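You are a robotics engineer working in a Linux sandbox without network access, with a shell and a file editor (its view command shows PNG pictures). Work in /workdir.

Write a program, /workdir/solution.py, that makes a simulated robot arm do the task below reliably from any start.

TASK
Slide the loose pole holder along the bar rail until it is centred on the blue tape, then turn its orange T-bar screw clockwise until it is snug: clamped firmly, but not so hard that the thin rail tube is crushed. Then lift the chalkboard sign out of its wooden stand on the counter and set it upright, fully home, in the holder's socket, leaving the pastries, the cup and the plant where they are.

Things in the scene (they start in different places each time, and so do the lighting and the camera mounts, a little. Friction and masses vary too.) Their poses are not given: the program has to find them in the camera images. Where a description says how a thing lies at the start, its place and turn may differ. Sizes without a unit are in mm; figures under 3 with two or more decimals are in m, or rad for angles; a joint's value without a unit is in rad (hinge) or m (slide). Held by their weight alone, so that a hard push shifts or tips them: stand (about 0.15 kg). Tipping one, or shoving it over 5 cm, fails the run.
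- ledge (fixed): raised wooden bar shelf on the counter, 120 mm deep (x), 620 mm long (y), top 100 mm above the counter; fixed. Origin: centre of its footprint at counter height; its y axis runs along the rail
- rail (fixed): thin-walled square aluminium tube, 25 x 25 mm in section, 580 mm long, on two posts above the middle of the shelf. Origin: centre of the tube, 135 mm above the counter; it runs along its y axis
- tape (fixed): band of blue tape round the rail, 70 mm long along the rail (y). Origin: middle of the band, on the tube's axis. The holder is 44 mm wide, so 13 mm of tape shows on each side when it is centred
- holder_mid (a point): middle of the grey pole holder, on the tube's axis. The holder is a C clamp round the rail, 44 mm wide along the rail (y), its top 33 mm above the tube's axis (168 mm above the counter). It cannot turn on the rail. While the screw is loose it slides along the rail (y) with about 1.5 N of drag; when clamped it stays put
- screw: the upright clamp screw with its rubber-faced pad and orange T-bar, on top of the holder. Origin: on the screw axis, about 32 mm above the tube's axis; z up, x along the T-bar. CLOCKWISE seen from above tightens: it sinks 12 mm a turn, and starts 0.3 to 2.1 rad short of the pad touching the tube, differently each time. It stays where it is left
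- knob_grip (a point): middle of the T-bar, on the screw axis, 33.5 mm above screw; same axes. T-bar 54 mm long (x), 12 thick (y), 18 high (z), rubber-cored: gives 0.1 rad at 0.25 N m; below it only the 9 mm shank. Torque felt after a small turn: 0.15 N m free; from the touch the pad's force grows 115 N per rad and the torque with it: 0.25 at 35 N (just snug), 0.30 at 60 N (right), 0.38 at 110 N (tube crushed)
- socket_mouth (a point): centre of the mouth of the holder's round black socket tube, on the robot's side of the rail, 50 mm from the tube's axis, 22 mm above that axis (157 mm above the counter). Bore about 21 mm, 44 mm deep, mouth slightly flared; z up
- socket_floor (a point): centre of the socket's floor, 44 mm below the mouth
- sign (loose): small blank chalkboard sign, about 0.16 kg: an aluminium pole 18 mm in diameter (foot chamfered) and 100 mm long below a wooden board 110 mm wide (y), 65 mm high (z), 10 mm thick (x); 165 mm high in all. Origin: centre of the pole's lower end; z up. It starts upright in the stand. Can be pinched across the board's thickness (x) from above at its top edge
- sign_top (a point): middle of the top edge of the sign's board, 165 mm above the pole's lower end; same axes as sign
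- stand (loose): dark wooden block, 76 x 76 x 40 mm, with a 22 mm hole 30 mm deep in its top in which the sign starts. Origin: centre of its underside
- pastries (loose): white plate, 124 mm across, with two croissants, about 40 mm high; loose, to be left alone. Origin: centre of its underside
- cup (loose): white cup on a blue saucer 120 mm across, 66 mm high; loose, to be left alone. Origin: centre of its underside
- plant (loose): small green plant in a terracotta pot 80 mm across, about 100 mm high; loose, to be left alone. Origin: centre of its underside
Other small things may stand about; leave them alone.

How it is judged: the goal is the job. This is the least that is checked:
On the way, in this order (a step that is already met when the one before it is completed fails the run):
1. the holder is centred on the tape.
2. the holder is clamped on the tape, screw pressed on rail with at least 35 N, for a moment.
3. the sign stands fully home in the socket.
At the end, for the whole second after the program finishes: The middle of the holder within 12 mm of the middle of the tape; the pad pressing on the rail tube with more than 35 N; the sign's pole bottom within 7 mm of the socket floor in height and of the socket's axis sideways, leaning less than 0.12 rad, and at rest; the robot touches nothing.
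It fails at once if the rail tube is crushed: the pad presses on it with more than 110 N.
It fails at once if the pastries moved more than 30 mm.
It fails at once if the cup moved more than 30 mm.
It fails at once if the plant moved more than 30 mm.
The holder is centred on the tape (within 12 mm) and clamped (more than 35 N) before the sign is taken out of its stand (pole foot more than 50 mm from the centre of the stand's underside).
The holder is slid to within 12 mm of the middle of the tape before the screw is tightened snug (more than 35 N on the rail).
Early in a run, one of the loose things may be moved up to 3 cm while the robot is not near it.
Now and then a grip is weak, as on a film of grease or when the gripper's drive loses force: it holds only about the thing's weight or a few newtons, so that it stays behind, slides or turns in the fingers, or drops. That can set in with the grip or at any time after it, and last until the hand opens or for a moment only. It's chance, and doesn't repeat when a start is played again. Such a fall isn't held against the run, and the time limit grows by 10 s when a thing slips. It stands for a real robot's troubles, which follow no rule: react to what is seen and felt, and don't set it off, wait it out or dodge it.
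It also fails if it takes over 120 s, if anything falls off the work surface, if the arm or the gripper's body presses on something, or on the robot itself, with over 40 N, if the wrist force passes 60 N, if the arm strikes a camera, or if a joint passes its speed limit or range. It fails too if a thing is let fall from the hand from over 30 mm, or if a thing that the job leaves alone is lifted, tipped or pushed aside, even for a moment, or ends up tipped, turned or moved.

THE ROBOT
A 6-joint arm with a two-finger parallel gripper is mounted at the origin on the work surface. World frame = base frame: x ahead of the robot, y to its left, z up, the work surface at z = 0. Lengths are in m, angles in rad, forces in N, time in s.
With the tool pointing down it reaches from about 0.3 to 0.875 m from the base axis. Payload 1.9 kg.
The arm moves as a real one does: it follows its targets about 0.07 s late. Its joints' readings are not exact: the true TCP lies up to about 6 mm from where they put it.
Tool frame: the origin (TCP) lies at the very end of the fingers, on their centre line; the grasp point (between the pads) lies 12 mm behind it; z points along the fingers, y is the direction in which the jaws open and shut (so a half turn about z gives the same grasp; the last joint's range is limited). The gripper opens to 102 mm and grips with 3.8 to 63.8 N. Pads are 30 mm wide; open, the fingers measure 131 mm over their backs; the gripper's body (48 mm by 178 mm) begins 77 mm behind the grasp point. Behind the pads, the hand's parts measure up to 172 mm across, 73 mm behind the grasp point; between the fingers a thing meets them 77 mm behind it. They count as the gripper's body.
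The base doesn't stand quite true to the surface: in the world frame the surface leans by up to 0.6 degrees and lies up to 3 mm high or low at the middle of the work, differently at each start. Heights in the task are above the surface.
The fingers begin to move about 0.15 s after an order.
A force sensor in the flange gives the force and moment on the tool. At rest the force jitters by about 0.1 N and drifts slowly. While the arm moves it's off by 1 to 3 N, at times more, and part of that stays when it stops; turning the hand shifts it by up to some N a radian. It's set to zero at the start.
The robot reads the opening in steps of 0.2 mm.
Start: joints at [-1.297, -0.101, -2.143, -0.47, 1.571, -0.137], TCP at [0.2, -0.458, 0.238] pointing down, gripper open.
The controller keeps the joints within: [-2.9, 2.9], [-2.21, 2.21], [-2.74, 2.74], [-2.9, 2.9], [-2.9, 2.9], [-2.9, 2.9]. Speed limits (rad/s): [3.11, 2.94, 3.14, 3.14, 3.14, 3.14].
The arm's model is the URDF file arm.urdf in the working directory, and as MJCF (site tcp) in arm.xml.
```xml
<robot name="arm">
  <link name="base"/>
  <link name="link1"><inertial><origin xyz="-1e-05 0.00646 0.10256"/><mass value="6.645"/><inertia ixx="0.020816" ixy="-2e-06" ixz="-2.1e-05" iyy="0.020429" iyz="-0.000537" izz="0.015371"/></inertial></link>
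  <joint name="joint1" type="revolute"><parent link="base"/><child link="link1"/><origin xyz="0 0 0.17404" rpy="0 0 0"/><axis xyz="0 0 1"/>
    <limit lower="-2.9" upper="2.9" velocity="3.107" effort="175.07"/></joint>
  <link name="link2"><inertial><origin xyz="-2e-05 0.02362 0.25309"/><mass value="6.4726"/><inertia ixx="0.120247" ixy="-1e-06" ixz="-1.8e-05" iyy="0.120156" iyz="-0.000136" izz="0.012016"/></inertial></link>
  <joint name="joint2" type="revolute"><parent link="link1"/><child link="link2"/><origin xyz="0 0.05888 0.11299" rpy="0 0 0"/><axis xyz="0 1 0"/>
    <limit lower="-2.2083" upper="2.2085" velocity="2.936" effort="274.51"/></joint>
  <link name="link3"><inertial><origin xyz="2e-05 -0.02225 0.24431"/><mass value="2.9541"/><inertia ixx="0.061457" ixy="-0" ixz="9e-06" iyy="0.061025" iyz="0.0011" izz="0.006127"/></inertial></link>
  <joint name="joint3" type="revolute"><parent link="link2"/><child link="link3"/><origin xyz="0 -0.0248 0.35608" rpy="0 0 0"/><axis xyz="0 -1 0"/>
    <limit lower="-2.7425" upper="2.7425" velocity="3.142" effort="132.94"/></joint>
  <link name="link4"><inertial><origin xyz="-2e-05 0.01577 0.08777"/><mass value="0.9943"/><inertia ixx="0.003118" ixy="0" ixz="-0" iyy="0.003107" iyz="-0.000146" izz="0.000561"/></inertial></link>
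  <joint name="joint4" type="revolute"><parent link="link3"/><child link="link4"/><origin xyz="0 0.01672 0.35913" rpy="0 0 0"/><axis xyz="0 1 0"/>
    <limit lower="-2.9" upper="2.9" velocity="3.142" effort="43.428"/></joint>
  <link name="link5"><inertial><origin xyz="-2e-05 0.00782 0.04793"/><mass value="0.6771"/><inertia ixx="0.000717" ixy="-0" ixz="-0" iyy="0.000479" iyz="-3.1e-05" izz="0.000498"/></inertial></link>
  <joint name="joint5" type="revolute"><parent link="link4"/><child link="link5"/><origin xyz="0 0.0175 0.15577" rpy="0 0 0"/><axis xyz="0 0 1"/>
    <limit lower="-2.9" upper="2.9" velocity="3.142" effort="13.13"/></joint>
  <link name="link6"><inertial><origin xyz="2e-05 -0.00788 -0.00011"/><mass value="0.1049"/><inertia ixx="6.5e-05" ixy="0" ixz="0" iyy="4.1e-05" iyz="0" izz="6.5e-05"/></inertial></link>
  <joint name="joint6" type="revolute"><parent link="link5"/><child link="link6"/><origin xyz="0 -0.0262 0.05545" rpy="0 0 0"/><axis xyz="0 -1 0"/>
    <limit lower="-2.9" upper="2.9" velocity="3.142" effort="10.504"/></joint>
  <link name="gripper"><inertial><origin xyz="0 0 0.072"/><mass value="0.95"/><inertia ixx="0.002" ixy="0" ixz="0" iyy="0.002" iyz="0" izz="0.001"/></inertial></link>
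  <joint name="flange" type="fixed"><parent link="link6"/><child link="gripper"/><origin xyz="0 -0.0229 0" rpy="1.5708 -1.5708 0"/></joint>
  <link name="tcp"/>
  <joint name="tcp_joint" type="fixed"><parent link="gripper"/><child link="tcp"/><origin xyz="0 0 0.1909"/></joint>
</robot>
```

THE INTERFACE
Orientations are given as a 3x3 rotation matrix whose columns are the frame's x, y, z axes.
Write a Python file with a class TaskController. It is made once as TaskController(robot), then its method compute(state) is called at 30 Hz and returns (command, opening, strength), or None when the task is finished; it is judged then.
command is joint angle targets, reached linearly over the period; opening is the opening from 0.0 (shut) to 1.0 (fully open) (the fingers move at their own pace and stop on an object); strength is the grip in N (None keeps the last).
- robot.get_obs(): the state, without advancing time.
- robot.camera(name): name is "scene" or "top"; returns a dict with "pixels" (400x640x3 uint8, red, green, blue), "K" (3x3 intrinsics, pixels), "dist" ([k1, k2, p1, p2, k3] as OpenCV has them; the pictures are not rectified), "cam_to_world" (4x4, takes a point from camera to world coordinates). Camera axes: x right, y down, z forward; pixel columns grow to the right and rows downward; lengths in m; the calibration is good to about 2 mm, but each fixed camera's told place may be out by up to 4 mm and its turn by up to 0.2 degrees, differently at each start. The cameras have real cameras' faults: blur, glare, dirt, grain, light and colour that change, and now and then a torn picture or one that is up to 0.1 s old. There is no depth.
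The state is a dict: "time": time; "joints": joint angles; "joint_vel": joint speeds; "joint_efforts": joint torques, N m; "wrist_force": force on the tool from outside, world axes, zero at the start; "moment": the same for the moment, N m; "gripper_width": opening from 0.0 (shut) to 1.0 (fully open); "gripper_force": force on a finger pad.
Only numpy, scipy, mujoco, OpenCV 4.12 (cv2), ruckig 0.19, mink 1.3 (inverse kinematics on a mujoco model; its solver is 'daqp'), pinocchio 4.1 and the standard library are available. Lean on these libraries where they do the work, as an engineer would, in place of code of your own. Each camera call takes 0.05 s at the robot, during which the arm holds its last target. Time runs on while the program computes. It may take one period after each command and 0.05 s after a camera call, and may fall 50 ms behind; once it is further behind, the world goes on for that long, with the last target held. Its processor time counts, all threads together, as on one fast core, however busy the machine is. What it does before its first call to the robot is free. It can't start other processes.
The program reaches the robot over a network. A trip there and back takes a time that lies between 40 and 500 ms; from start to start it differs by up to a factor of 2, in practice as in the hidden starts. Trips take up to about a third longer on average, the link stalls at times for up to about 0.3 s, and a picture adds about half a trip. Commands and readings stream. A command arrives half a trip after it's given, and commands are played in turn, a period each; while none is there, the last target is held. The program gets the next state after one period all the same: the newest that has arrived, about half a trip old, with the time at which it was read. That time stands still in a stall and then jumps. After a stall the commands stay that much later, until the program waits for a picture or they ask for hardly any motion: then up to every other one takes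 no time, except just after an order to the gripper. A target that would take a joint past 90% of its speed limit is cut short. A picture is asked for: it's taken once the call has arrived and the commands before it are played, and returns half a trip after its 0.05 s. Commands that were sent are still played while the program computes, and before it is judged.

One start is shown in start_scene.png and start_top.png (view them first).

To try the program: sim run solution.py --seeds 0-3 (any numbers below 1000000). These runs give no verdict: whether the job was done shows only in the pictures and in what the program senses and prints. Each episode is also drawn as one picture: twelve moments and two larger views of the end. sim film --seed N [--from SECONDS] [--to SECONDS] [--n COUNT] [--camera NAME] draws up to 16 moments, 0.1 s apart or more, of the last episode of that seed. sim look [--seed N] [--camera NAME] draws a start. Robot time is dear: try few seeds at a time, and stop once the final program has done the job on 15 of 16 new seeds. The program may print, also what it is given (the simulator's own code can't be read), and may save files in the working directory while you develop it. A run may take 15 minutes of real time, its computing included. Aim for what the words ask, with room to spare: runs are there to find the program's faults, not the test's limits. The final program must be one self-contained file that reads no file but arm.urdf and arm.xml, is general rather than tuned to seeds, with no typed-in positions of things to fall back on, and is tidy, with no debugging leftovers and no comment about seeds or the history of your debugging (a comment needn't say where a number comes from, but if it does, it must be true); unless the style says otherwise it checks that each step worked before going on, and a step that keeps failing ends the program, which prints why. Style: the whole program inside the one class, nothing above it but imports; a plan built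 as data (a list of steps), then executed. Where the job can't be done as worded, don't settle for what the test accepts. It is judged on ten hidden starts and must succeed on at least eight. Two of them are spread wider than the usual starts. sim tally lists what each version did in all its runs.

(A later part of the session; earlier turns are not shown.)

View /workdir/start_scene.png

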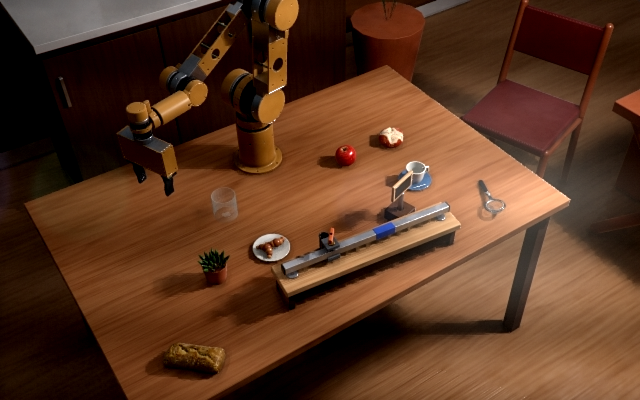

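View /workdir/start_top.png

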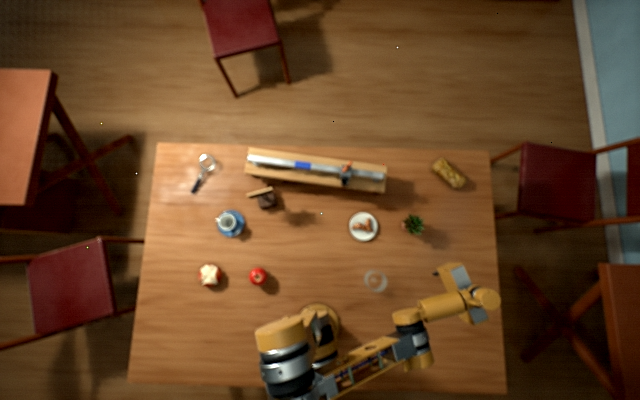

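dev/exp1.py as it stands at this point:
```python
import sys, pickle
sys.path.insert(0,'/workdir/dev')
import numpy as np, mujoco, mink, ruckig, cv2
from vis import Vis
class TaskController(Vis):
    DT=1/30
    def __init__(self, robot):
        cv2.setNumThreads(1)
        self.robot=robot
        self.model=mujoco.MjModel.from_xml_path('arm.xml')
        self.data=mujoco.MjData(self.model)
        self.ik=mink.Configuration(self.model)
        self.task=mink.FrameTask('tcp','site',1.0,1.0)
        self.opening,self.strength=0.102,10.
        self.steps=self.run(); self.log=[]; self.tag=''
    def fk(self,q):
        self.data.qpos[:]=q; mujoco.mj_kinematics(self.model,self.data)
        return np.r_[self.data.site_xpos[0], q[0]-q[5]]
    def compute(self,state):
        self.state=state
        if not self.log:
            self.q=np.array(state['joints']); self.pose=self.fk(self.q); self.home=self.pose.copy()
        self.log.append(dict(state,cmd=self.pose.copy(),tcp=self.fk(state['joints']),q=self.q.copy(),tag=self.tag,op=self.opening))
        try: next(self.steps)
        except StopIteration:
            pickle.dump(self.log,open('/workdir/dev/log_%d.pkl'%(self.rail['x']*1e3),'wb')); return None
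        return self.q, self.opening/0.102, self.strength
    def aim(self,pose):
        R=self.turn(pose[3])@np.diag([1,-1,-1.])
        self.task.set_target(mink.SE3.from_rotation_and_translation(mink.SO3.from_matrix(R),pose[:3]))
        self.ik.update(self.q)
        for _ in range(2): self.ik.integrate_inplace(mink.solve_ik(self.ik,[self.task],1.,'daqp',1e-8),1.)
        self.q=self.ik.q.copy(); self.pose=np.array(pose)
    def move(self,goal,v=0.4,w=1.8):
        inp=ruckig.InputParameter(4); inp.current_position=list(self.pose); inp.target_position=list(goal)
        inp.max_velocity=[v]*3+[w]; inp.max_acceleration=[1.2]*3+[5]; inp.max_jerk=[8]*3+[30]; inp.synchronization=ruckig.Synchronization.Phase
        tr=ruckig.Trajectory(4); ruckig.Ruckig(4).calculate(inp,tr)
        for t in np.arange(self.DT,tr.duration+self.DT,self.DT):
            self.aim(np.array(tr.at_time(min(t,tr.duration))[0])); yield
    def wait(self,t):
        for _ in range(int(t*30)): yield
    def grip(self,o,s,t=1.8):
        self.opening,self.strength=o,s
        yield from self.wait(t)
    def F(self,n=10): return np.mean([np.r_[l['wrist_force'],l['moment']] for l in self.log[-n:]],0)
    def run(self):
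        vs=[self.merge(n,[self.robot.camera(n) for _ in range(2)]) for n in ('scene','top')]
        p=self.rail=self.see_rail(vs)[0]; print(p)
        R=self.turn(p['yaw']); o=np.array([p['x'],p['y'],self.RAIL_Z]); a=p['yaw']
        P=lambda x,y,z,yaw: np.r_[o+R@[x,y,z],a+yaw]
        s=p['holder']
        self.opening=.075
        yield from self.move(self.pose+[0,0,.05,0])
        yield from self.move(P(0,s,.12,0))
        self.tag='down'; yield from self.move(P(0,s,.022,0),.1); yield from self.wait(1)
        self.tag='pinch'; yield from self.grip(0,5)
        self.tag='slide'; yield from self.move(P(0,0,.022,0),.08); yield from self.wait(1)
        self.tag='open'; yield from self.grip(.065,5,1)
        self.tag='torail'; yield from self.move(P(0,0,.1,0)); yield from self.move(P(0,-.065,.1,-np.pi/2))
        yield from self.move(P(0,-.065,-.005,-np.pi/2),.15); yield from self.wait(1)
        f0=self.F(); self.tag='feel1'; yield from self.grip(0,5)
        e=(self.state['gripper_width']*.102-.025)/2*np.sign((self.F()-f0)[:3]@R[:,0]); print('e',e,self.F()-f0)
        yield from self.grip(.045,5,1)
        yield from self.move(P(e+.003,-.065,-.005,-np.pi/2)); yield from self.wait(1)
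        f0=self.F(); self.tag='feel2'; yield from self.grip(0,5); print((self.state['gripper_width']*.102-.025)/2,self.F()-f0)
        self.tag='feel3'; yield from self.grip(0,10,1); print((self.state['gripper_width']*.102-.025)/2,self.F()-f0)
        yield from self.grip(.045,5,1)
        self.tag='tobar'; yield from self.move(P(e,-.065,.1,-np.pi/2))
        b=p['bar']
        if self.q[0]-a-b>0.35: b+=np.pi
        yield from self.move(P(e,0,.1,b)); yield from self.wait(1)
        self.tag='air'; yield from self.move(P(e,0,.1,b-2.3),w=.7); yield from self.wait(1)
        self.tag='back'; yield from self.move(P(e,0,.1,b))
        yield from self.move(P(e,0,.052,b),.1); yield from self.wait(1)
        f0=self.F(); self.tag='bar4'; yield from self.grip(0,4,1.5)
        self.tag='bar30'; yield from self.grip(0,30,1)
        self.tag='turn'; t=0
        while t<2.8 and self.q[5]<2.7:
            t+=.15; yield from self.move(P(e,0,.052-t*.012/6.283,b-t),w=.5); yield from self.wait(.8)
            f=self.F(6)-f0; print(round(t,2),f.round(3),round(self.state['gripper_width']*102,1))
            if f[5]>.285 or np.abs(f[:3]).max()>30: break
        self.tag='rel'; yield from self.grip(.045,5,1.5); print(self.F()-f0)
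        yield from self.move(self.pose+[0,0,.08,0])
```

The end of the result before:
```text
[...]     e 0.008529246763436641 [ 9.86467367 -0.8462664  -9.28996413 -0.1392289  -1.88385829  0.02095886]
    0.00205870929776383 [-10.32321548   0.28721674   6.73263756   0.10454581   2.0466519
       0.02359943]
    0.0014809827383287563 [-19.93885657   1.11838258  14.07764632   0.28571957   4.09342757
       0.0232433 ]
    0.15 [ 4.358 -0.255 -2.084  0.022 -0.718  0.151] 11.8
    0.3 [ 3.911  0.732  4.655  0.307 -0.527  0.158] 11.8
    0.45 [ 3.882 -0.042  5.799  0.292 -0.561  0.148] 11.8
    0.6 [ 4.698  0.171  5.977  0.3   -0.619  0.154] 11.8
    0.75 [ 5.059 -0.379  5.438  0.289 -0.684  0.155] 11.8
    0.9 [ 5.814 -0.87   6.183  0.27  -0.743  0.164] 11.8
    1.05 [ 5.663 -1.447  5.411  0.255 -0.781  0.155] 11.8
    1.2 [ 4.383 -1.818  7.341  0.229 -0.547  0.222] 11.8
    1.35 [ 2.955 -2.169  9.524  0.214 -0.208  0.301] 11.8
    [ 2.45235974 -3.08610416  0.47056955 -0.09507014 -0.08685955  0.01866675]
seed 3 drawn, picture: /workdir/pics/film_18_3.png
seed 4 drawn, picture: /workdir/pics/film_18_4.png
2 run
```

```bash
cd /workdir; cat > dev/plot.py <<'E'
import pickle,sys,numpy as np,cv2
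def plot(L,out,t0=None,t1=None):
    t=np.array([l['time'] for l in L]); m=np.ones(len(t),bool) if t0 is None else (t>=t0)&(t<=t1)
    L=[l for l,k in zip(L,m) if k]; t=t[m]
    A=lambda k:np.array([l[k] for l in L])
    rows=[('F',A('wrist_force')),('Mxy',A('moment')[:,:2]),('Mz',A('moment')[:,2:]),('err mm',np.clip((A('tcp')-A('cmd'))[:,:3]*1e3,-4,4)),('width/gripF',np.c_[A('gripper_width')*102,A('gripper_force')]),('z,yaw/10',np.c_[A('tcp')[:,2],A('tcp')[:,3]/10])]
    W,H=1800,230; im=np.full((H*len(rows)+30,W+70,3),255,np.uint8); X=60+(t-t[0])/(t[-1]-t[0])*W
    for r,(n,y) in enumerate(rows):
        lo,hi=y.min(),y.max()+1e-6; Y=lambda v:r*H+H-8-(v-lo)/(hi-lo)*(H-16)
        st=10**np.floor(np.log10((hi-lo)/2)); st*=2 if (hi-lo)/st>10 else 1
        for v in np.arange(np.ceil(lo/st)*st,hi,st):
            cv2.line(im,(60,int(Y(v))),(W+60,int(Y(v))),(220,220,220)); cv2.putText(im,'%.3g'%(round(v,6)),(2,int(Y(v))+4),0,.4,(0,0,0))
        for c in range(y.shape[1]): cv2.polylines(im,[np.c_[X,Y(y[:,c])].astype(np.int32)],False,[(0,0,220),(0,160,0),(220,0,0)][c],1,cv2.LINE_AA)
        cv2.putText(im,n,(70,r*H+20),0,.6,(0,0,0)); cv2.line(im,(0,r*H),(W+70,r*H),(0,0,0))
    k=0
    for i in range(1,len(L)):
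        if L[i]['tag']!=L[i-1]['tag']: k+=1; cv2.line(im,(int(X[i]),0),(int(X[i]),H*len(rows)),(180,180,180)); cv2.putText(im,L[i]['tag'],(int(X[i]),H*5+40+15*(k%5)),0,.45,(0,0,0))
    for v in np.arange(np.ceil(t[0]),t[-1],max(1,int((t[-1]-t[0])/30))): cv2.putText(im,'%d'%v,(int(60+(v-t[0])/(t[-1]-t[0])*W),H*len(rows)+20),0,.45,(0,0,0))
    cv2.imwrite(out,im)
if __name__=='__main__':
    L=pickle.load(open(sys.argv[1],'rb'))
    if isinstance(L,dict): L=L['log']
    plot(L,'dev/p.png',*map(float,sys.argv[2:]))
E
python3 dev/plot.py dev/log_692.pkl
```

View /workdir/dev/p.png

View /workdir/pics/film_18_4.png

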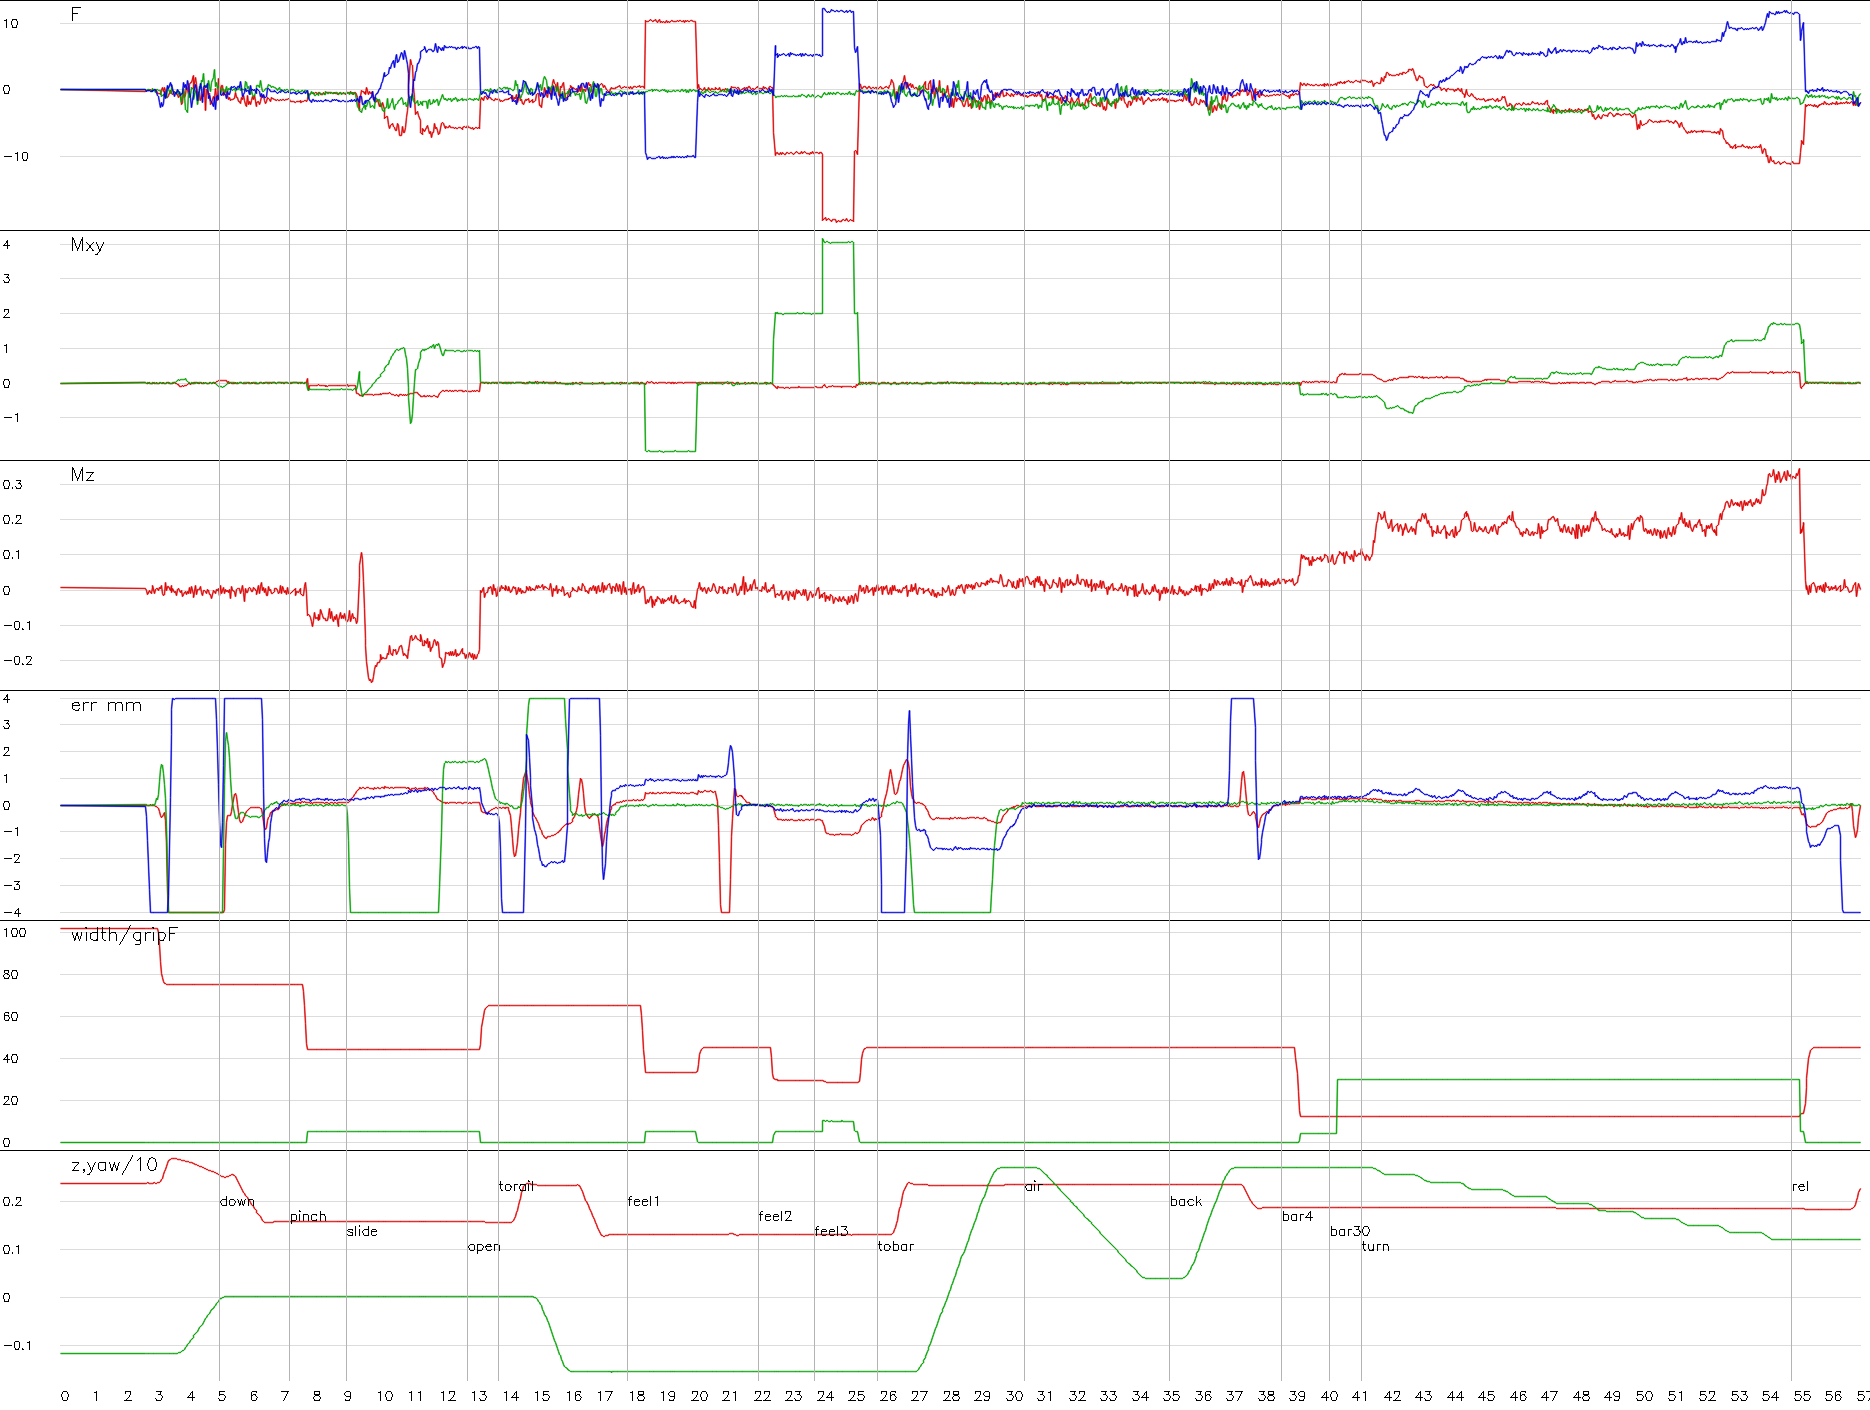

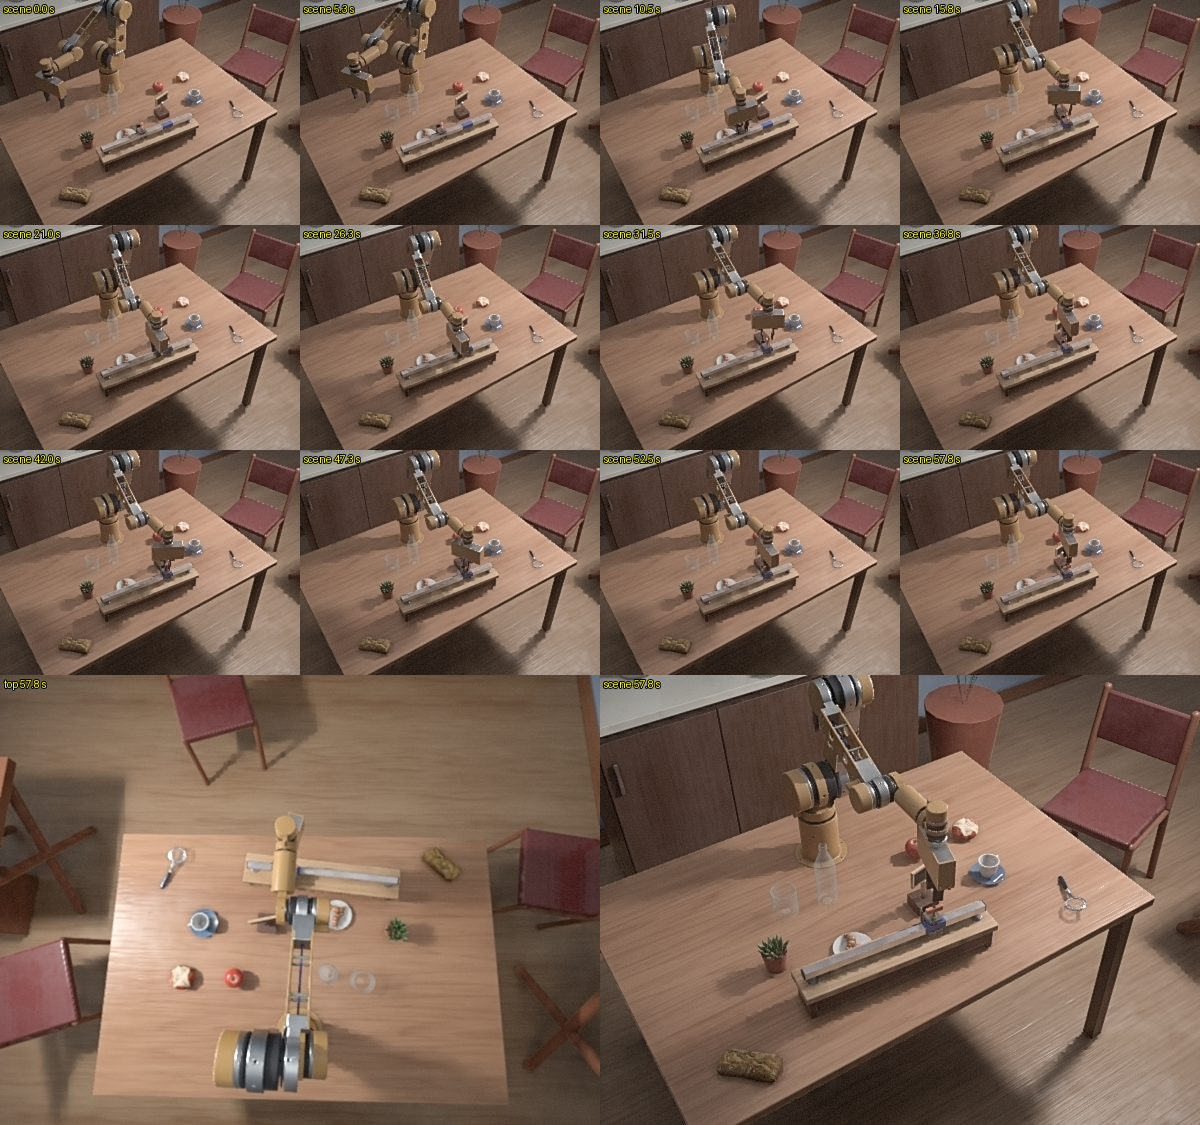

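```bash
cd /workdir; python3 - <<'E'
import pickle,numpy as np
np.set_printoptions(suppress=True,precision=3,linewidth=200)
for f in ('692','622'):
    L=pickle.load(open(f'dev/log_{f}.pkl','rb'))
    T=[l for l in L if l['tag'] in('turn','rel')]
    y0=T[0]['cmd'][3]
    for l in T[-190:-45:3]: print('%.2f'%l['time'],l['tag'],'%.3f %.3f'%(y0-l['cmd'][3],y0-l['tcp'][3]),l['wrist_force'],l['moment'],'%.3f'%l['joint_efforts'][5],'%.2f'%(l['tcp'][2]*1e3),'%.1f'%(l['gripper_width']*102))
    print()
E
python3 dev/plot.py dev/log_622.pkl 36 58
```

View /workdir/dev/p.png

```text
50.81 turn 1.050 1.050 [-4.824 -2.57   6.755] [0.094 0.527 0.168] 0.276 185.17 12.0
50.92 turn 1.055 1.050 [-4.765 -2.501  6.541] [0.1   0.53  0.169] 0.391 185.14 12.0
51.02 turn 1.086 1.050 [-4.633 -2.565  6.619] [0.092 0.54  0.167] 0.392 185.15 12.0
51.12 turn 1.135 1.050 [-4.753 -2.681  6.525] [0.093 0.533 0.163] 0.362 185.18 12.0
51.23 turn 1.180 1.052 [-4.831 -2.702  6.196] [0.11  0.533 0.158] 0.508 185.23 12.0
51.32 turn 1.199 1.070 [-4.797 -2.473  6.301] [0.083 0.515 0.183] 0.533 185.18 12.0
51.42 turn 1.200 1.116 [-5.069 -2.116  7.627] [0.1   0.686 0.201] 0.359 185.10 12.0
51.52 turn 1.200 1.163 [-5.671 -2.166  7.196] [0.127 0.734 0.19 ] 0.175 185.02 12.0
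51.61 turn 1.200 1.190 [-6.407 -2.139  7.057] [0.158 0.773 0.192] 0.262 184.97 12.0
51.73 turn 1.200 1.199 [-6.48  -2.762  7.167] [0.119 0.754 0.197] 0.244 184.92 12.0
51.83 turn 1.200 1.200 [-6.399 -2.439  7.101] [0.119 0.737 0.168] 0.251 184.96 12.0
51.92 turn 1.200 1.200 [-6.325 -2.579  7.371] [0.126 0.741 0.176] 0.238 184.99 12.0
52.02 turn 1.200 1.200 [-6.299 -2.576  7.153] [0.115 0.746 0.199] 0.324 184.99 12.0
52.12 turn 1.200 1.200 [-6.42  -2.605  6.997] [0.124 0.748 0.167] 0.252 184.95 12.0
52.23 turn 1.200 1.200 [-6.241 -2.636  7.142] [0.128 0.763 0.151] 0.327 184.94 12.0
52.33 turn 1.212 1.200 [-6.296 -2.198  7.12 ] [0.109 0.733 0.182] 0.413 184.96 12.0
52.42 turn 1.252 1.200 [-6.423 -2.444  7.21 ] [0.138 0.725 0.188] 0.320 184.92 12.0
52.52 turn 1.302 1.200 [-6.32  -2.422  7.314] [0.121 0.731 0.171] 0.237 184.92 12.0
52.62 turn 1.340 1.206 [-6.205 -2.127  7.395] [0.118 0.752 0.185] 0.561 185.02 12.0
52.73 turn 1.350 1.236 [-6.094 -2.087  7.587] [0.157 0.772 0.201] 0.491 184.94 12.0
52.83 turn 1.350 1.282 [-7.484 -1.515  8.814] [0.224 1.074 0.232] 0.511 184.90 12.0
52.92 turn 1.350 1.326 [-7.921 -1.457 10.301] [0.304 1.198 0.251] 0.337 184.84 12.0
53.02 turn 1.350 1.346 [-8.635 -1.498  9.359] [0.306 1.24  0.242] 0.311 184.82 12.0
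53.12 turn 1.350 1.349 [-8.536 -1.757  9.236] [0.298 1.197 0.24 ] 0.470 184.84 12.0
53.23 turn 1.350 1.350 [-8.508 -1.61   8.963] [0.318 1.228 0.241] 0.422 184.83 12.0
53.32 turn 1.350 1.350 [-8.503 -1.349  9.188] [0.304 1.239 0.251] 0.451 184.85 12.0
53.42 turn 1.350 1.350 [-8.554 -1.385  9.072] [0.298 1.241 0.239] 0.407 184.86 12.0
53.52 turn 1.350 1.350 [-8.472 -1.508  9.054] [0.298 1.229 0.249] 0.347 184.86 12.0
53.62 turn 1.351 1.350 [-8.539 -1.776  9.233] [0.302 1.236 0.248] 0.409 184.82 12.0
53.73 turn 1.372 1.350 [-8.691 -1.593  9.309] [0.31  1.238 0.238] 0.395 184.85 12.0
53.83 turn 1.419 1.350 [-8.491 -1.602  9.4  ] [0.309 1.235 0.258] 0.410 184.84 12.0
53.92 turn 1.467 1.350 [-8.678 -1.516  9.073] [0.313 1.24  0.246] 0.480 184.83 12.0
54.02 turn 1.496 1.361 [-9.52  -2.151  8.892] [0.309 1.26  0.286] 0.544 184.77 12.0
54.12 turn 1.500 1.400 [-9.032 -1.426 10.103] [0.312 1.358 0.273] 0.450 184.86 12.0
54.22 turn 1.500 1.444 [-10.971  -1.179  10.792] [0.283 1.621 0.327] 0.310 184.80 12.0
54.33 turn 1.500 1.485 [-10.553  -0.623  11.44 ] [0.299 1.715 0.321] 0.316 184.77 12.0
54.42 turn 1.500 1.498 [-11.041  -1.109  11.299] [0.3   1.72  0.325] 0.379 184.74 12.0
54.51 turn 1.500 1.499 [-10.855  -1.592  11.489] [0.304 1.688 0.314] 0.436 184.80 12.0
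54.61 turn 1.500 1.499 [-11.205  -1.447  11.543] [0.316 1.708 0.306] 0.521 184.79 12.0
54.73 turn 1.500 1.499 [-10.73   -1.445  11.864] [0.305 1.704 0.336] 0.489 184.78 12.0
54.81 turn 1.500 1.499 [-11.062  -1.581  11.58 ] [0.325 1.699 0.338] 0.427 184.79 12.0
54.92 turn 1.500 1.499 [-11.19   -1.257  11.563] [0.315 1.698 0.327] 0.577 184.78 12.0
55.02 rel 1.500 1.499 [-11.114  -1.288  11.342] [0.325 1.701 0.32 ] 0.479 184.74 12.0
55.12 rel 1.500 1.499 [-11.128  -1.15   11.609] [0.313 1.713 0.329] 0.468 184.77 12.0
55.23 rel 1.500 1.500 [-9.443 -2.259  7.354] [-0.105  1.502  0.16 ] 0.257 184.55 13.2
55.32 rel 1.500 1.500 [-8.236 -1.924 10.09 ] [-0.075  1.209  0.187] 0.278 184.14 13.6
55.42 rel 1.500 1.500 [-2.396 -0.766 -0.215] [-0.012  0.016  0.004] 0.045 183.33 25.9
55.52 rel 1.500 1.500 [-2.344 -0.805 -0.109] [0.017 0.022 0.014] -0.089 182.68 41.8
55.62 rel 1.500 1.500 [-2.341 -1.189  0.041] [0.015 0.03  0.019] -0.096 182.62 44.6

49.74 turn 0.900 0.900 [9.109 3.912 5.554] [ 0.433 -0.858  0.209] 0.260 185.72 11.8
49.84 turn 0.905 0.900 [8.872 3.926 5.631] [ 0.433 -0.855  0.209] 0.274 185.66 11.8
49.95 turn 0.936 0.900 [8.775 4.059 5.491] [ 0.421 -0.851  0.197] 0.370 185.67 11.8
50.03 turn 0.985 0.900 [9.024 4.035 5.749] [ 0.434 -0.849  0.211] 0.266 185.70 11.8
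50.14 turn 1.030 0.900 [8.831 3.861 5.62 ] [ 0.429 -0.848  0.215] 0.412 185.68 11.8
50.25 turn 1.049 0.901 [8.695 3.769 5.393] [ 0.421 -0.842  0.209] 0.357 185.69 11.8
50.33 turn 1.050 0.911 [8.396 4.152 4.493] [ 0.441 -0.854  0.224] 0.502 185.67 11.8
50.44 turn 1.050 0.951 [8.664 3.627 4.902] [ 0.436 -0.81   0.237] 0.351 185.57 11.8
50.55 turn 1.050 1.000 [8.528 3.534 5.427] [ 0.411 -0.811  0.245] 0.341 185.53 11.8
50.62 turn 1.050 1.027 [8.963 4.286 5.008] [ 0.431 -0.834  0.239] 0.232 185.48 11.8
50.74 turn 1.050 1.048 [8.424 3.072 5.127] [ 0.422 -0.839  0.229] 0.285 185.44 11.8
50.84 turn 1.050 1.050 [8.802 3.409 4.695] [ 0.421 -0.882  0.204] 0.245 185.39 11.8
50.94 turn 1.050 1.050 [8.787 3.336 4.925] [ 0.426 -0.869  0.208] 0.346 185.41 11.8
51.03 turn 1.050 1.050 [8.962 3.275 4.832] [ 0.416 -0.893  0.197] 0.392 185.36 11.8
51.13 turn 1.050 1.050 [8.816 3.703 4.617] [ 0.409 -0.882  0.222] 0.332 185.42 11.8
51.25 turn 1.062 1.050 [8.971 3.549 5.03 ] [ 0.41  -0.889  0.232] 0.393 185.40 11.8
51.33 turn 1.102 1.050 [8.94  3.344 4.991] [ 0.418 -0.883  0.217] 0.298 185.40 11.8
51.44 turn 1.152 1.050 [8.946 3.508 4.7  ] [ 0.414 -0.877  0.216] 0.239 185.41 11.8
51.55 turn 1.190 1.050 [8.881 3.287 5.144] [ 0.426 -0.889  0.206] 0.354 185.37 11.8
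51.65 turn 1.200 1.054 [8.968 3.71  4.808] [ 0.399 -0.893  0.212] 0.505 185.41 11.8
51.75 turn 1.200 1.075 [8.958 3.487 5.472] [ 0.388 -0.958  0.241] 0.586 185.32 11.8
51.83 turn 1.200 1.103 [8.313 3.38  6.562] [ 0.412 -0.812  0.263] 0.647 185.34 11.8
51.95 turn 1.200 1.157 [8.441 4.164 6.772] [ 0.403 -0.697  0.282] 0.281 185.25 11.8
52.02 turn 1.200 1.182 [8.389 3.385 6.813] [ 0.38  -0.636  0.272] 0.279 185.27 11.8
52.15 turn 1.200 1.199 [7.629 3.188 6.692] [ 0.412 -0.616  0.272] 0.488 185.24 11.8
52.23 turn 1.200 1.200 [7.448 3.105 6.658] [ 0.407 -0.629  0.263] 0.424 185.25 11.8
52.34 turn 1.200 1.200 [7.681 2.947 6.825] [ 0.386 -0.643  0.252] 0.297 185.26 11.8
52.45 turn 1.200 1.200 [7.522 3.145 6.866] [ 0.39  -0.656  0.267] 0.373 185.29 11.8
52.52 turn 1.201 1.200 [7.644 3.039 6.931] [ 0.387 -0.638  0.256] 0.404 185.29 11.8
52.65 turn 1.222 1.200 [7.714 2.945 6.951] [ 0.398 -0.637  0.262] 0.298 185.24 11.8
52.72 turn 1.269 1.200 [7.81 2.91 6.62] [ 0.381 -0.642  0.268] 0.337 185.26 11.8
52.84 turn 1.317 1.200 [7.764 3.172 6.957] [ 0.409 -0.658  0.258] 0.311 185.22 11.8
52.95 turn 1.346 1.200 [7.791 3.05  6.999] [ 0.381 -0.64   0.279] 0.481 185.28 11.8
53.05 turn 1.350 1.208 [7.358 2.906 6.965] [ 0.388 -0.654  0.288] 0.556 185.24 11.8
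53.15 turn 1.350 1.239 [7.024 3.522 6.933] [ 0.43  -0.576  0.312] 0.644 185.25 11.8
53.24 turn 1.350 1.278 [5.884 3.065 8.145] [ 0.416 -0.39   0.32 ] 0.612 185.24 11.8
53.35 turn 1.350 1.321 [6.416 2.717 8.732] [ 0.371 -0.345  0.349] 0.395 185.22 11.8
53.45 turn 1.350 1.345 [6.339 2.465 8.922] [ 0.375 -0.3    0.354] 0.320 185.23 11.8
53.54 turn 1.350 1.349 [6.158 2.506 8.85 ] [ 0.375 -0.307  0.35 ] 0.389 185.17 11.8
53.62 turn 1.350 1.350 [6.306 2.624 9.031] [ 0.388 -0.309  0.349] 0.524 185.19 11.8
53.73 turn 1.350 1.350 [6.189 2.745 8.887] [ 0.365 -0.294  0.339] 0.523 185.22 11.8
53.85 turn 1.350 1.350 [6.153 2.594 8.96 ] [ 0.389 -0.316  0.346] 0.428 185.22 11.8
53.93 rel 1.350 1.350 [6.455 2.715 9.031] [ 0.38  -0.299  0.339] 0.421 185.26 11.8
54.05 rel 1.350 1.350 [6.128 2.627 8.853] [ 0.383 -0.279  0.342] 0.487 185.22 11.8
54.13 rel 1.350 1.350 [6.144 2.493 8.987] [ 0.373 -0.295  0.366] 0.456 185.21 11.8
54.25 rel 1.350 1.350 [6.19  2.699 8.99 ] [ 0.39  -0.289  0.347] 0.495 185.14 11.8
54.35 rel 1.350 1.350 [6.577 2.252 8.296] [ 0.178 -0.327  0.249] 0.297 184.89 13.2
54.45 rel 1.350 1.351 [5.692 1.162 1.063] [ 0.046 -0.193  0.068] 0.037 184.22 19.6
54.52 rel 1.350 1.351 [ 5.331  1.301 -0.357] [ 0.063 -0.184  0.056] -0.033 183.02 37.2
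```

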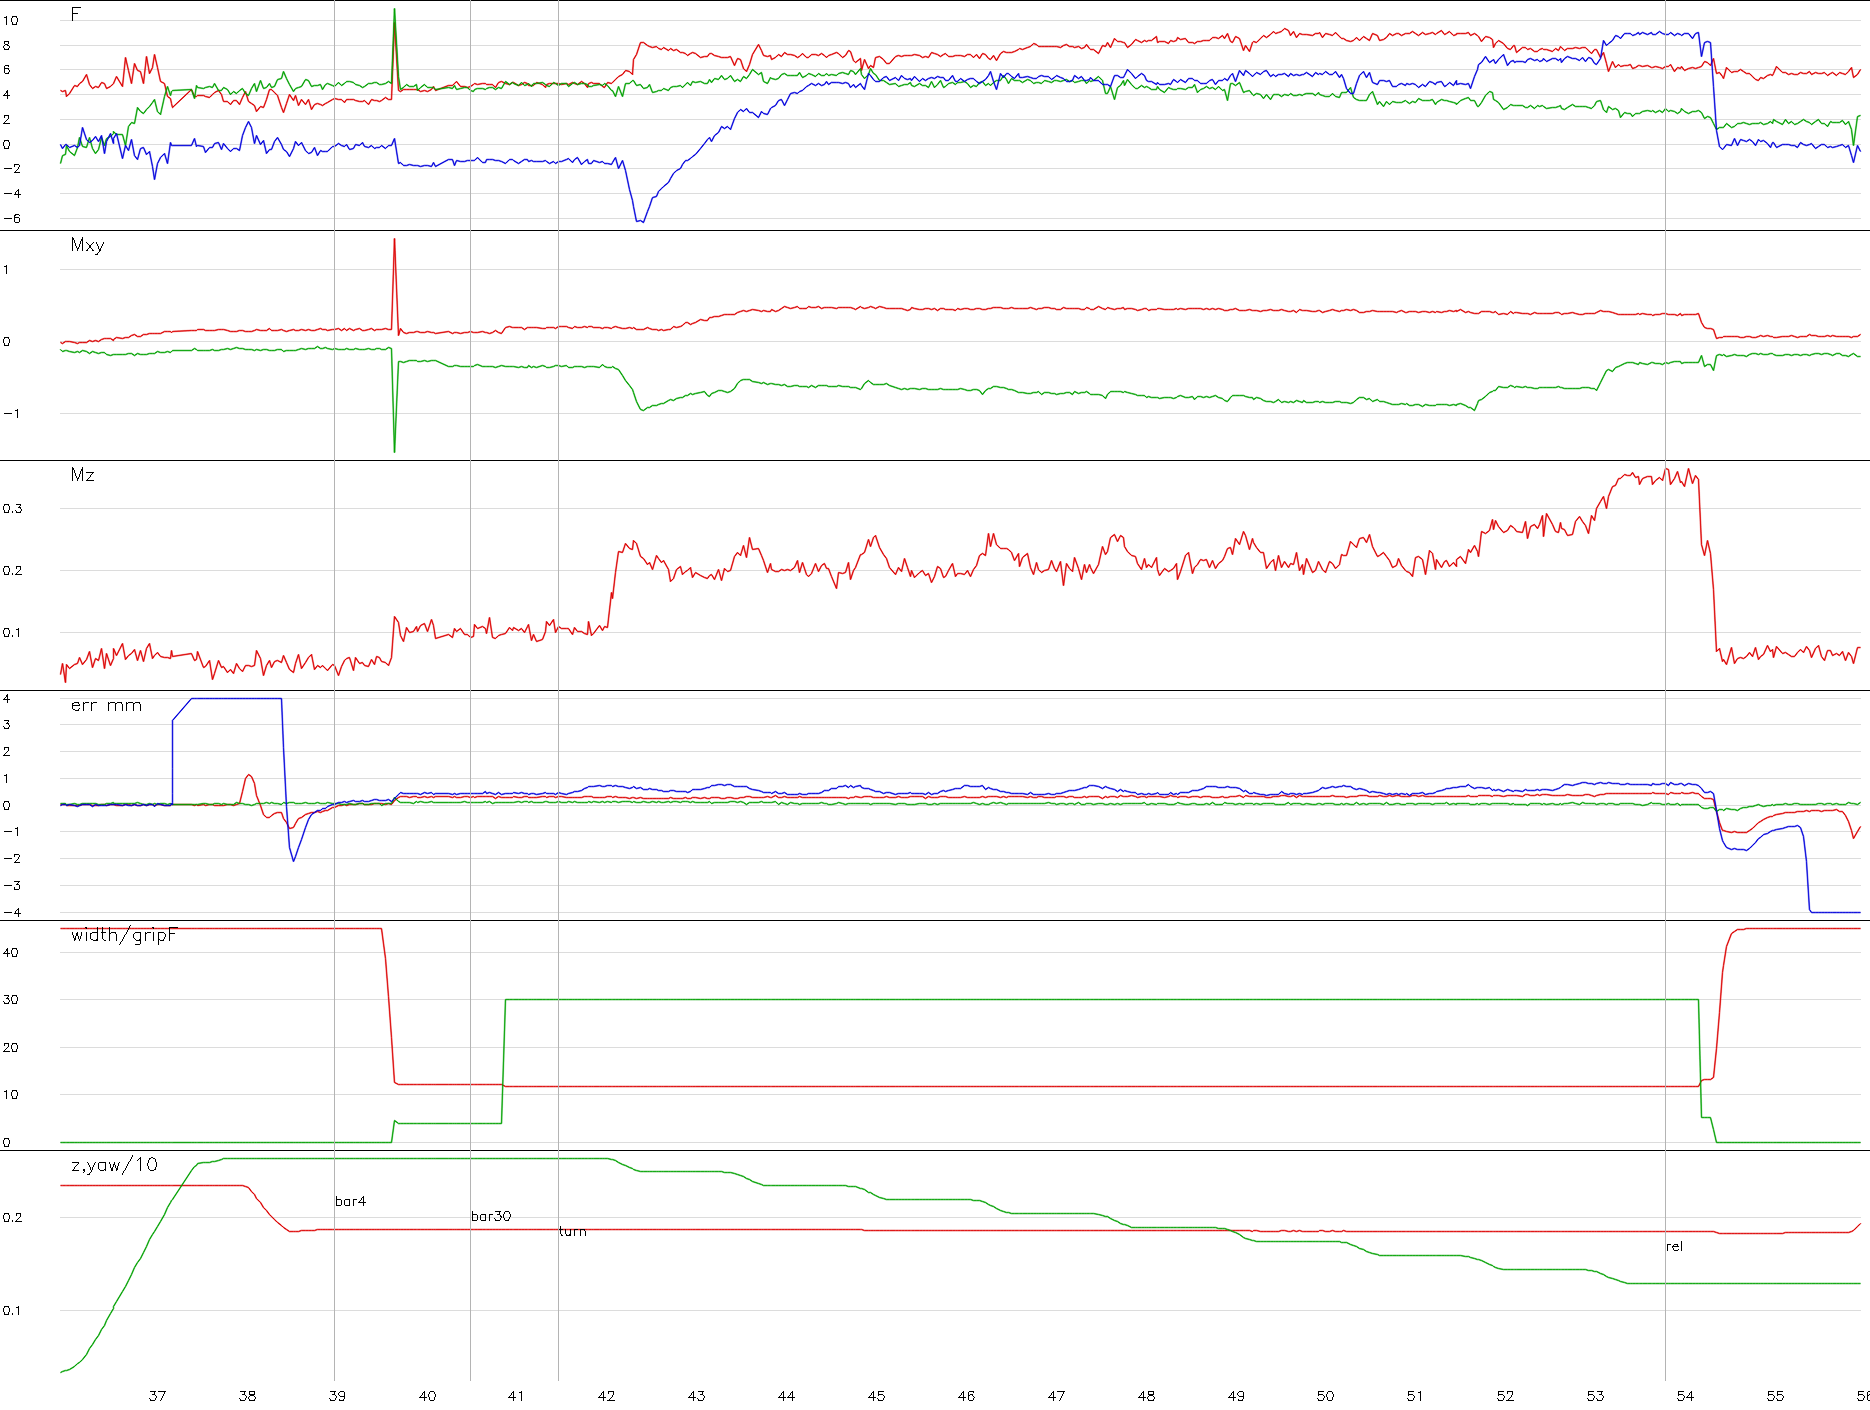

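```bash
cd /workdir; python3 - <<'E'
s=open('dev/exp1.py').read()
a=s.index("        yield from self.move(P(e+.003"); b=s.index("        self.tag='tobar'")
s=s[:a]+s[b:]
a=s.index("        self.tag='air'"); b=s.index("        yield from self.move(P(e,0,.052,b),.1)")
s=s[:a]+s[b:]
a=s.index("        self.tag='turn'"); b=s.index("        self.tag='rel'")
s=s[:a]+'''        self.tag='turn'; t=0; c=np.zeros(4)
        def step(d):
            nonlocal t
            t+=d; yield from self.move(P(e,0,.052-t*.012/6.283,b-t)+c,w=.5); yield from self.wait(.95)
            f=self.F(10)-f0; print('%.2f'%t,'Fz %.1f Mx %.2f My %.2f Mz %.3f'%tuple(f[2:]),round(self.state['gripper_width']*102,1))
            c[:3]+=np.array([-f[4]/.19,0,f[2]])*3e-5
            return f[5]
        while (yield from step(.15 if t<.85 else .05))<.29 and t<2.5: pass
        top=t
        while t>top-.55: yield from step(-.05)
        while (yield from step(.05))<.335 and t<top+.4: pass
        top=t
        while t>top-.45: yield from step(-.05)
'''+s[b:]
s=s.replace("print(p)","np.set_printoptions(suppress=True,precision=3)")
open('dev/exp2.py','w').write(s)
E
sim run dev/exp2.py --seeds 3-4
```

```text
seed 3: ran (103.24 s, 1.91 s of it while the program computed)
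  peaks (forces smoothed over 0.04 s; joint_speed as a share of its limit): {'wrist_N': 14.25, 'joint_speed': 0.56}
  printed:
    e 0.004138524911730092 [ 9.549  0.106 -9.59   0.004 -1.952 -0.012]
    0.15 Fz -3.3 Mx 0.11 My -0.67 Mz 0.153 12.0
    0.30 Fz 5.6 Mx 0.03 My 0.50 Mz 0.137 12.0
    0.45 Fz 5.4 Mx 0.13 My 0.34 Mz 0.137 12.0
    0.60 Fz 4.6 Mx 0.03 My -0.03 Mz 0.138 12.0
    0.75 Fz 3.4 Mx -0.04 My -0.24 Mz 0.143 12.0
    0.90 Fz 2.8 Mx 0.01 My 0.18 Mz 0.148 12.0
    0.95 Fz 0.1 Mx 0.02 My 0.20 Mz 0.148 12.0
    1.00 Fz -1.8 Mx 0.11 My 0.35 Mz 0.157 12.0
    1.05 Fz -3.0 Mx 0.15 My 0.43 Mz 0.152 12.0
    1.10 Fz -3.3 Mx 0.10 My 0.44 Mz 0.155 12.0
    1.15 Fz -3.3 Mx 0.01 My 0.41 Mz 0.152 12.0
    1.20 Fz -2.2 Mx 0.06 My 0.41 Mz 0.158 12.0
    1.25 Fz -0.4 Mx 0.12 My 0.47 Mz 0.173 12.0
    1.30 Fz 4.1 Mx 0.23 My 0.68 Mz 0.195 12.0
    1.35 Fz 6.6 Mx 0.31 My 0.84 Mz 0.220 12.0
    1.40 Fz 7.7 Mx 0.37 My 0.91 Mz 0.244 12.0
    1.45 Fz 7.4 Mx 0.31 My 0.82 Mz 0.267 12.0
    1.50 Fz 6.6 Mx 0.26 My 0.45 Mz 0.302 12.0
    1.45 Fz -3.7 Mx 0.24 My -1.70 Mz 0.168 12.0
    1.40 Fz -3.4 Mx 0.22 My -1.93 Mz 0.056 12.0
    1.35 Fz -5.4 Mx 0.25 My -2.21 Mz -0.055 12.0
    1.30 Fz -1.9 Mx 0.11 My -0.61 Mz -0.157 12.0
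    1.25 Fz -2.7 Mx -0.06 My 0.17 Mz -0.154 12.0
    1.20 Fz -4.6 Mx -0.11 My 0.79 Mz -0.145 11.8
    1.15 Fz -4.5 Mx -0.14 My 0.83 Mz -0.151 11.8
    1.10 Fz -4.6 Mx -0.15 My 0.93 Mz -0.151 11.8
    1.05 Fz -3.8 Mx -0.13 My 1.10 Mz -0.149 11.8
    1.00 Fz -3.1 Mx -0.11 My 0.92 Mz -0.149 11.8
    0.95 Fz -8.7 Mx -0.06 My -1.35 Mz -0.159 12.0
    1.00 Fz -4.8 Mx -0.07 My -1.03 Mz -0.038 12.0
    1.05 Fz 6.2 Mx -0.10 My 0.66 Mz 0.081 11.8
    1.10 Fz 5.2 Mx -0.09 My 0.75 Mz 0.143 11.8
    1.15 Fz 6.0 Mx -0.03 My 0.50 Mz 0.143 12.0
    1.20 Fz 5.8 Mx 0.04 My 0.46 Mz 0.148 12.0
    1.25 Fz 6.2 Mx -0.02 My 0.47 Mz 0.168 12.0
    1.30 Fz 6.7 Mx 0.01 My 0.50 Mz 0.195 12.0
    1.35 Fz 6.4 Mx 0.18 My 0.38 Mz 0.224 12.0
    1.40 Fz 5.7 Mx 0.23 My 0.19 Mz 0.241 12.0
    1.45 Fz -2.0 Mx 0.23 My -1.60 Mz 0.254 12.0
    1.50 Fz -1.2 Mx 0.26 My -1.40 Mz 0.290 12.0
    1.55 Fz 0.6 Mx 0.30 My -0.54 Mz 0.316 12.0
    1.60 Fz 3.9 Mx 0.51 My 0.42 Mz 0.356 12.0
    1.55 Fz 3.5 Mx 0.58 My 0.53 Mz 0.231 12.0
    1.50 Fz -8.5 Mx 0.92 My -0.84 Mz 0.103 12.0
    1.45 Fz -11.5 Mx 0.86 My -1.36 Mz -0.014 12.0
    1.40 Fz -12.0 Mx 1.04 My -1.57 Mz -0.121 12.0
    1.35 Fz -2.8 Mx 0.65 My 1.15 Mz -0.141 11.8
    1.30 Fz -2.5 Mx 0.54 My 0.88 Mz -0.153 11.8
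    1.25 Fz -2.8 Mx 0.43 My 0.90 Mz -0.144 11.8
    1.20 Fz -1.8 Mx 0.33 My 0.96 Mz -0.153 11.8
    1.15 Fz -1.0 Mx 0.31 My 0.99 Mz -0.155 11.8
    [-1.237  1.702  0.35   0.019  0.019 -0.01 ]
seed 4: ran (99.05 s, 1.52 s of it while the program computed)
  peaks (forces smoothed over 0.04 s; joint_speed as a share of its limit): {'wrist_N': 13.42, 'joint_speed': 0.56}
  printed:
    e 0.008644792075323655 [ 9.79  -0.648 -9.175 -0.126 -1.878  0.038]
    0.15 Fz -2.8 Mx 0.19 My -0.45 Mz 0.151 11.8
    0.30 Fz 5.0 Mx 0.36 My 0.01 Mz 0.148 11.8
    0.45 Fz 4.8 Mx 0.32 My -0.32 Mz 0.149 11.8
    0.60 Fz 4.8 Mx 0.29 My -0.63 Mz 0.160 11.8
    0.75 Fz 3.5 Mx 0.27 My -0.74 Mz 0.153 11.8
    0.90 Fz 4.6 Mx 0.23 My -1.13 Mz 0.160 11.8
    0.95 Fz 5.7 Mx 0.23 My -1.11 Mz 0.162 11.8
    1.00 Fz 5.3 Mx 0.24 My -0.68 Mz 0.159 11.8
    1.05 Fz 5.4 Mx 0.23 My -0.55 Mz 0.162 11.8
    1.10 Fz 4.6 Mx 0.24 My -0.42 Mz 0.173 11.8
    1.15 Fz 1.1 Mx 0.23 My -0.22 Mz 0.187 11.8
    1.20 Fz -6.2 Mx 0.24 My 0.19 Mz 0.219 11.8
    1.25 Fz -10.5 Mx 0.21 My 1.02 Mz 0.255 11.8
    1.30 Fz -8.5 Mx 0.19 My 1.49 Mz 0.285 11.8
    1.35 Fz -6.5 Mx 0.16 My 1.78 Mz 0.306 11.8
    1.30 Fz -3.3 Mx 0.19 My 2.05 Mz 0.192 11.8
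    1.25 Fz -4.7 Mx 0.20 My 1.39 Mz 0.075 11.8
    1.20 Fz -6.1 Mx 0.24 My 0.96 Mz -0.037 11.8
    1.15 Fz -9.1 Mx 0.13 My -1.16 Mz -0.122 11.8
    1.10 Fz -8.2 Mx 0.14 My -1.17 Mz -0.128 11.8
    1.05 Fz 6.2 Mx 0.17 My -0.41 Mz -0.138 11.8
    1.00 Fz 5.2 Mx 0.17 My -0.35 Mz -0.138 11.8
    0.95 Fz 4.9 Mx 0.18 My -0.35 Mz -0.149 11.8
    0.90 Fz 5.5 Mx 0.19 My -0.23 Mz -0.156 11.8
    0.85 Fz 6.5 Mx 0.20 My -0.06 Mz -0.155 11.8
    0.80 Fz 6.5 Mx 0.21 My -0.07 Mz -0.152 11.8
    0.85 Fz 6.3 Mx 0.19 My -0.12 Mz -0.046 11.8
    0.90 Fz 5.1 Mx 0.17 My -0.28 Mz 0.073 11.8
    0.95 Fz 0.7 Mx 0.12 My -1.26 Mz 0.160 11.8
    1.00 Fz -2.7 Mx 0.10 My -1.70 Mz 0.173 11.8
    1.05 Fz -2.1 Mx 0.12 My -1.35 Mz 0.174 11.8
    1.10 Fz 3.4 Mx 0.17 My 0.61 Mz 0.174 11.8
    1.15 Fz 3.1 Mx 0.19 My 0.92 Mz 0.190 11.8
    1.20 Fz 1.5 Mx 0.15 My 0.97 Mz 0.225 11.8
    1.25 Fz 2.7 Mx 0.13 My 0.97 Mz 0.246 11.8
    1.30 Fz 3.5 Mx 0.11 My 0.97 Mz 0.279 11.8
    1.35 Fz -4.4 Mx 0.06 My -1.17 Mz 0.300 11.8
    1.40 Fz -6.1 Mx 0.00 My -1.38 Mz 0.330 11.8
    1.45 Fz 1.7 Mx 0.00 My 0.25 Mz 0.355 11.8
    1.40 Fz 5.0 Mx 0.01 My 1.12 Mz 0.233 11.8
    1.35 Fz 5.1 Mx 0.04 My 1.15 Mz 0.121 11.8
    1.30 Fz -6.3 Mx 0.07 My -1.07 Mz 0.004 11.8
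    1.25 Fz -7.8 Mx 0.05 My -1.49 Mz -0.113 11.8
    1.20 Fz -6.7 Mx 0.06 My -1.31 Mz -0.133 11.8
    1.15 Fz -0.1 Mx 0.10 My 0.68 Mz -0.127 11.8
    1.10 Fz 2.2 Mx 0.11 My 1.12 Mz -0.134 11.8
    1.05 Fz 3.1 Mx 0.12 My 1.22 Mz -0.137 11.8
    1.00 Fz -5.9 Mx 0.09 My -0.56 Mz -0.123 11.8
    [ 1.945 -2.181 -0.497 -0.063 -0.048  0.016]
seed 3 drawn, picture: /workdir/pics/film_20_3.png
seed 4 drawn, picture: /workdir/pics/film_20_4.png
2 run
```

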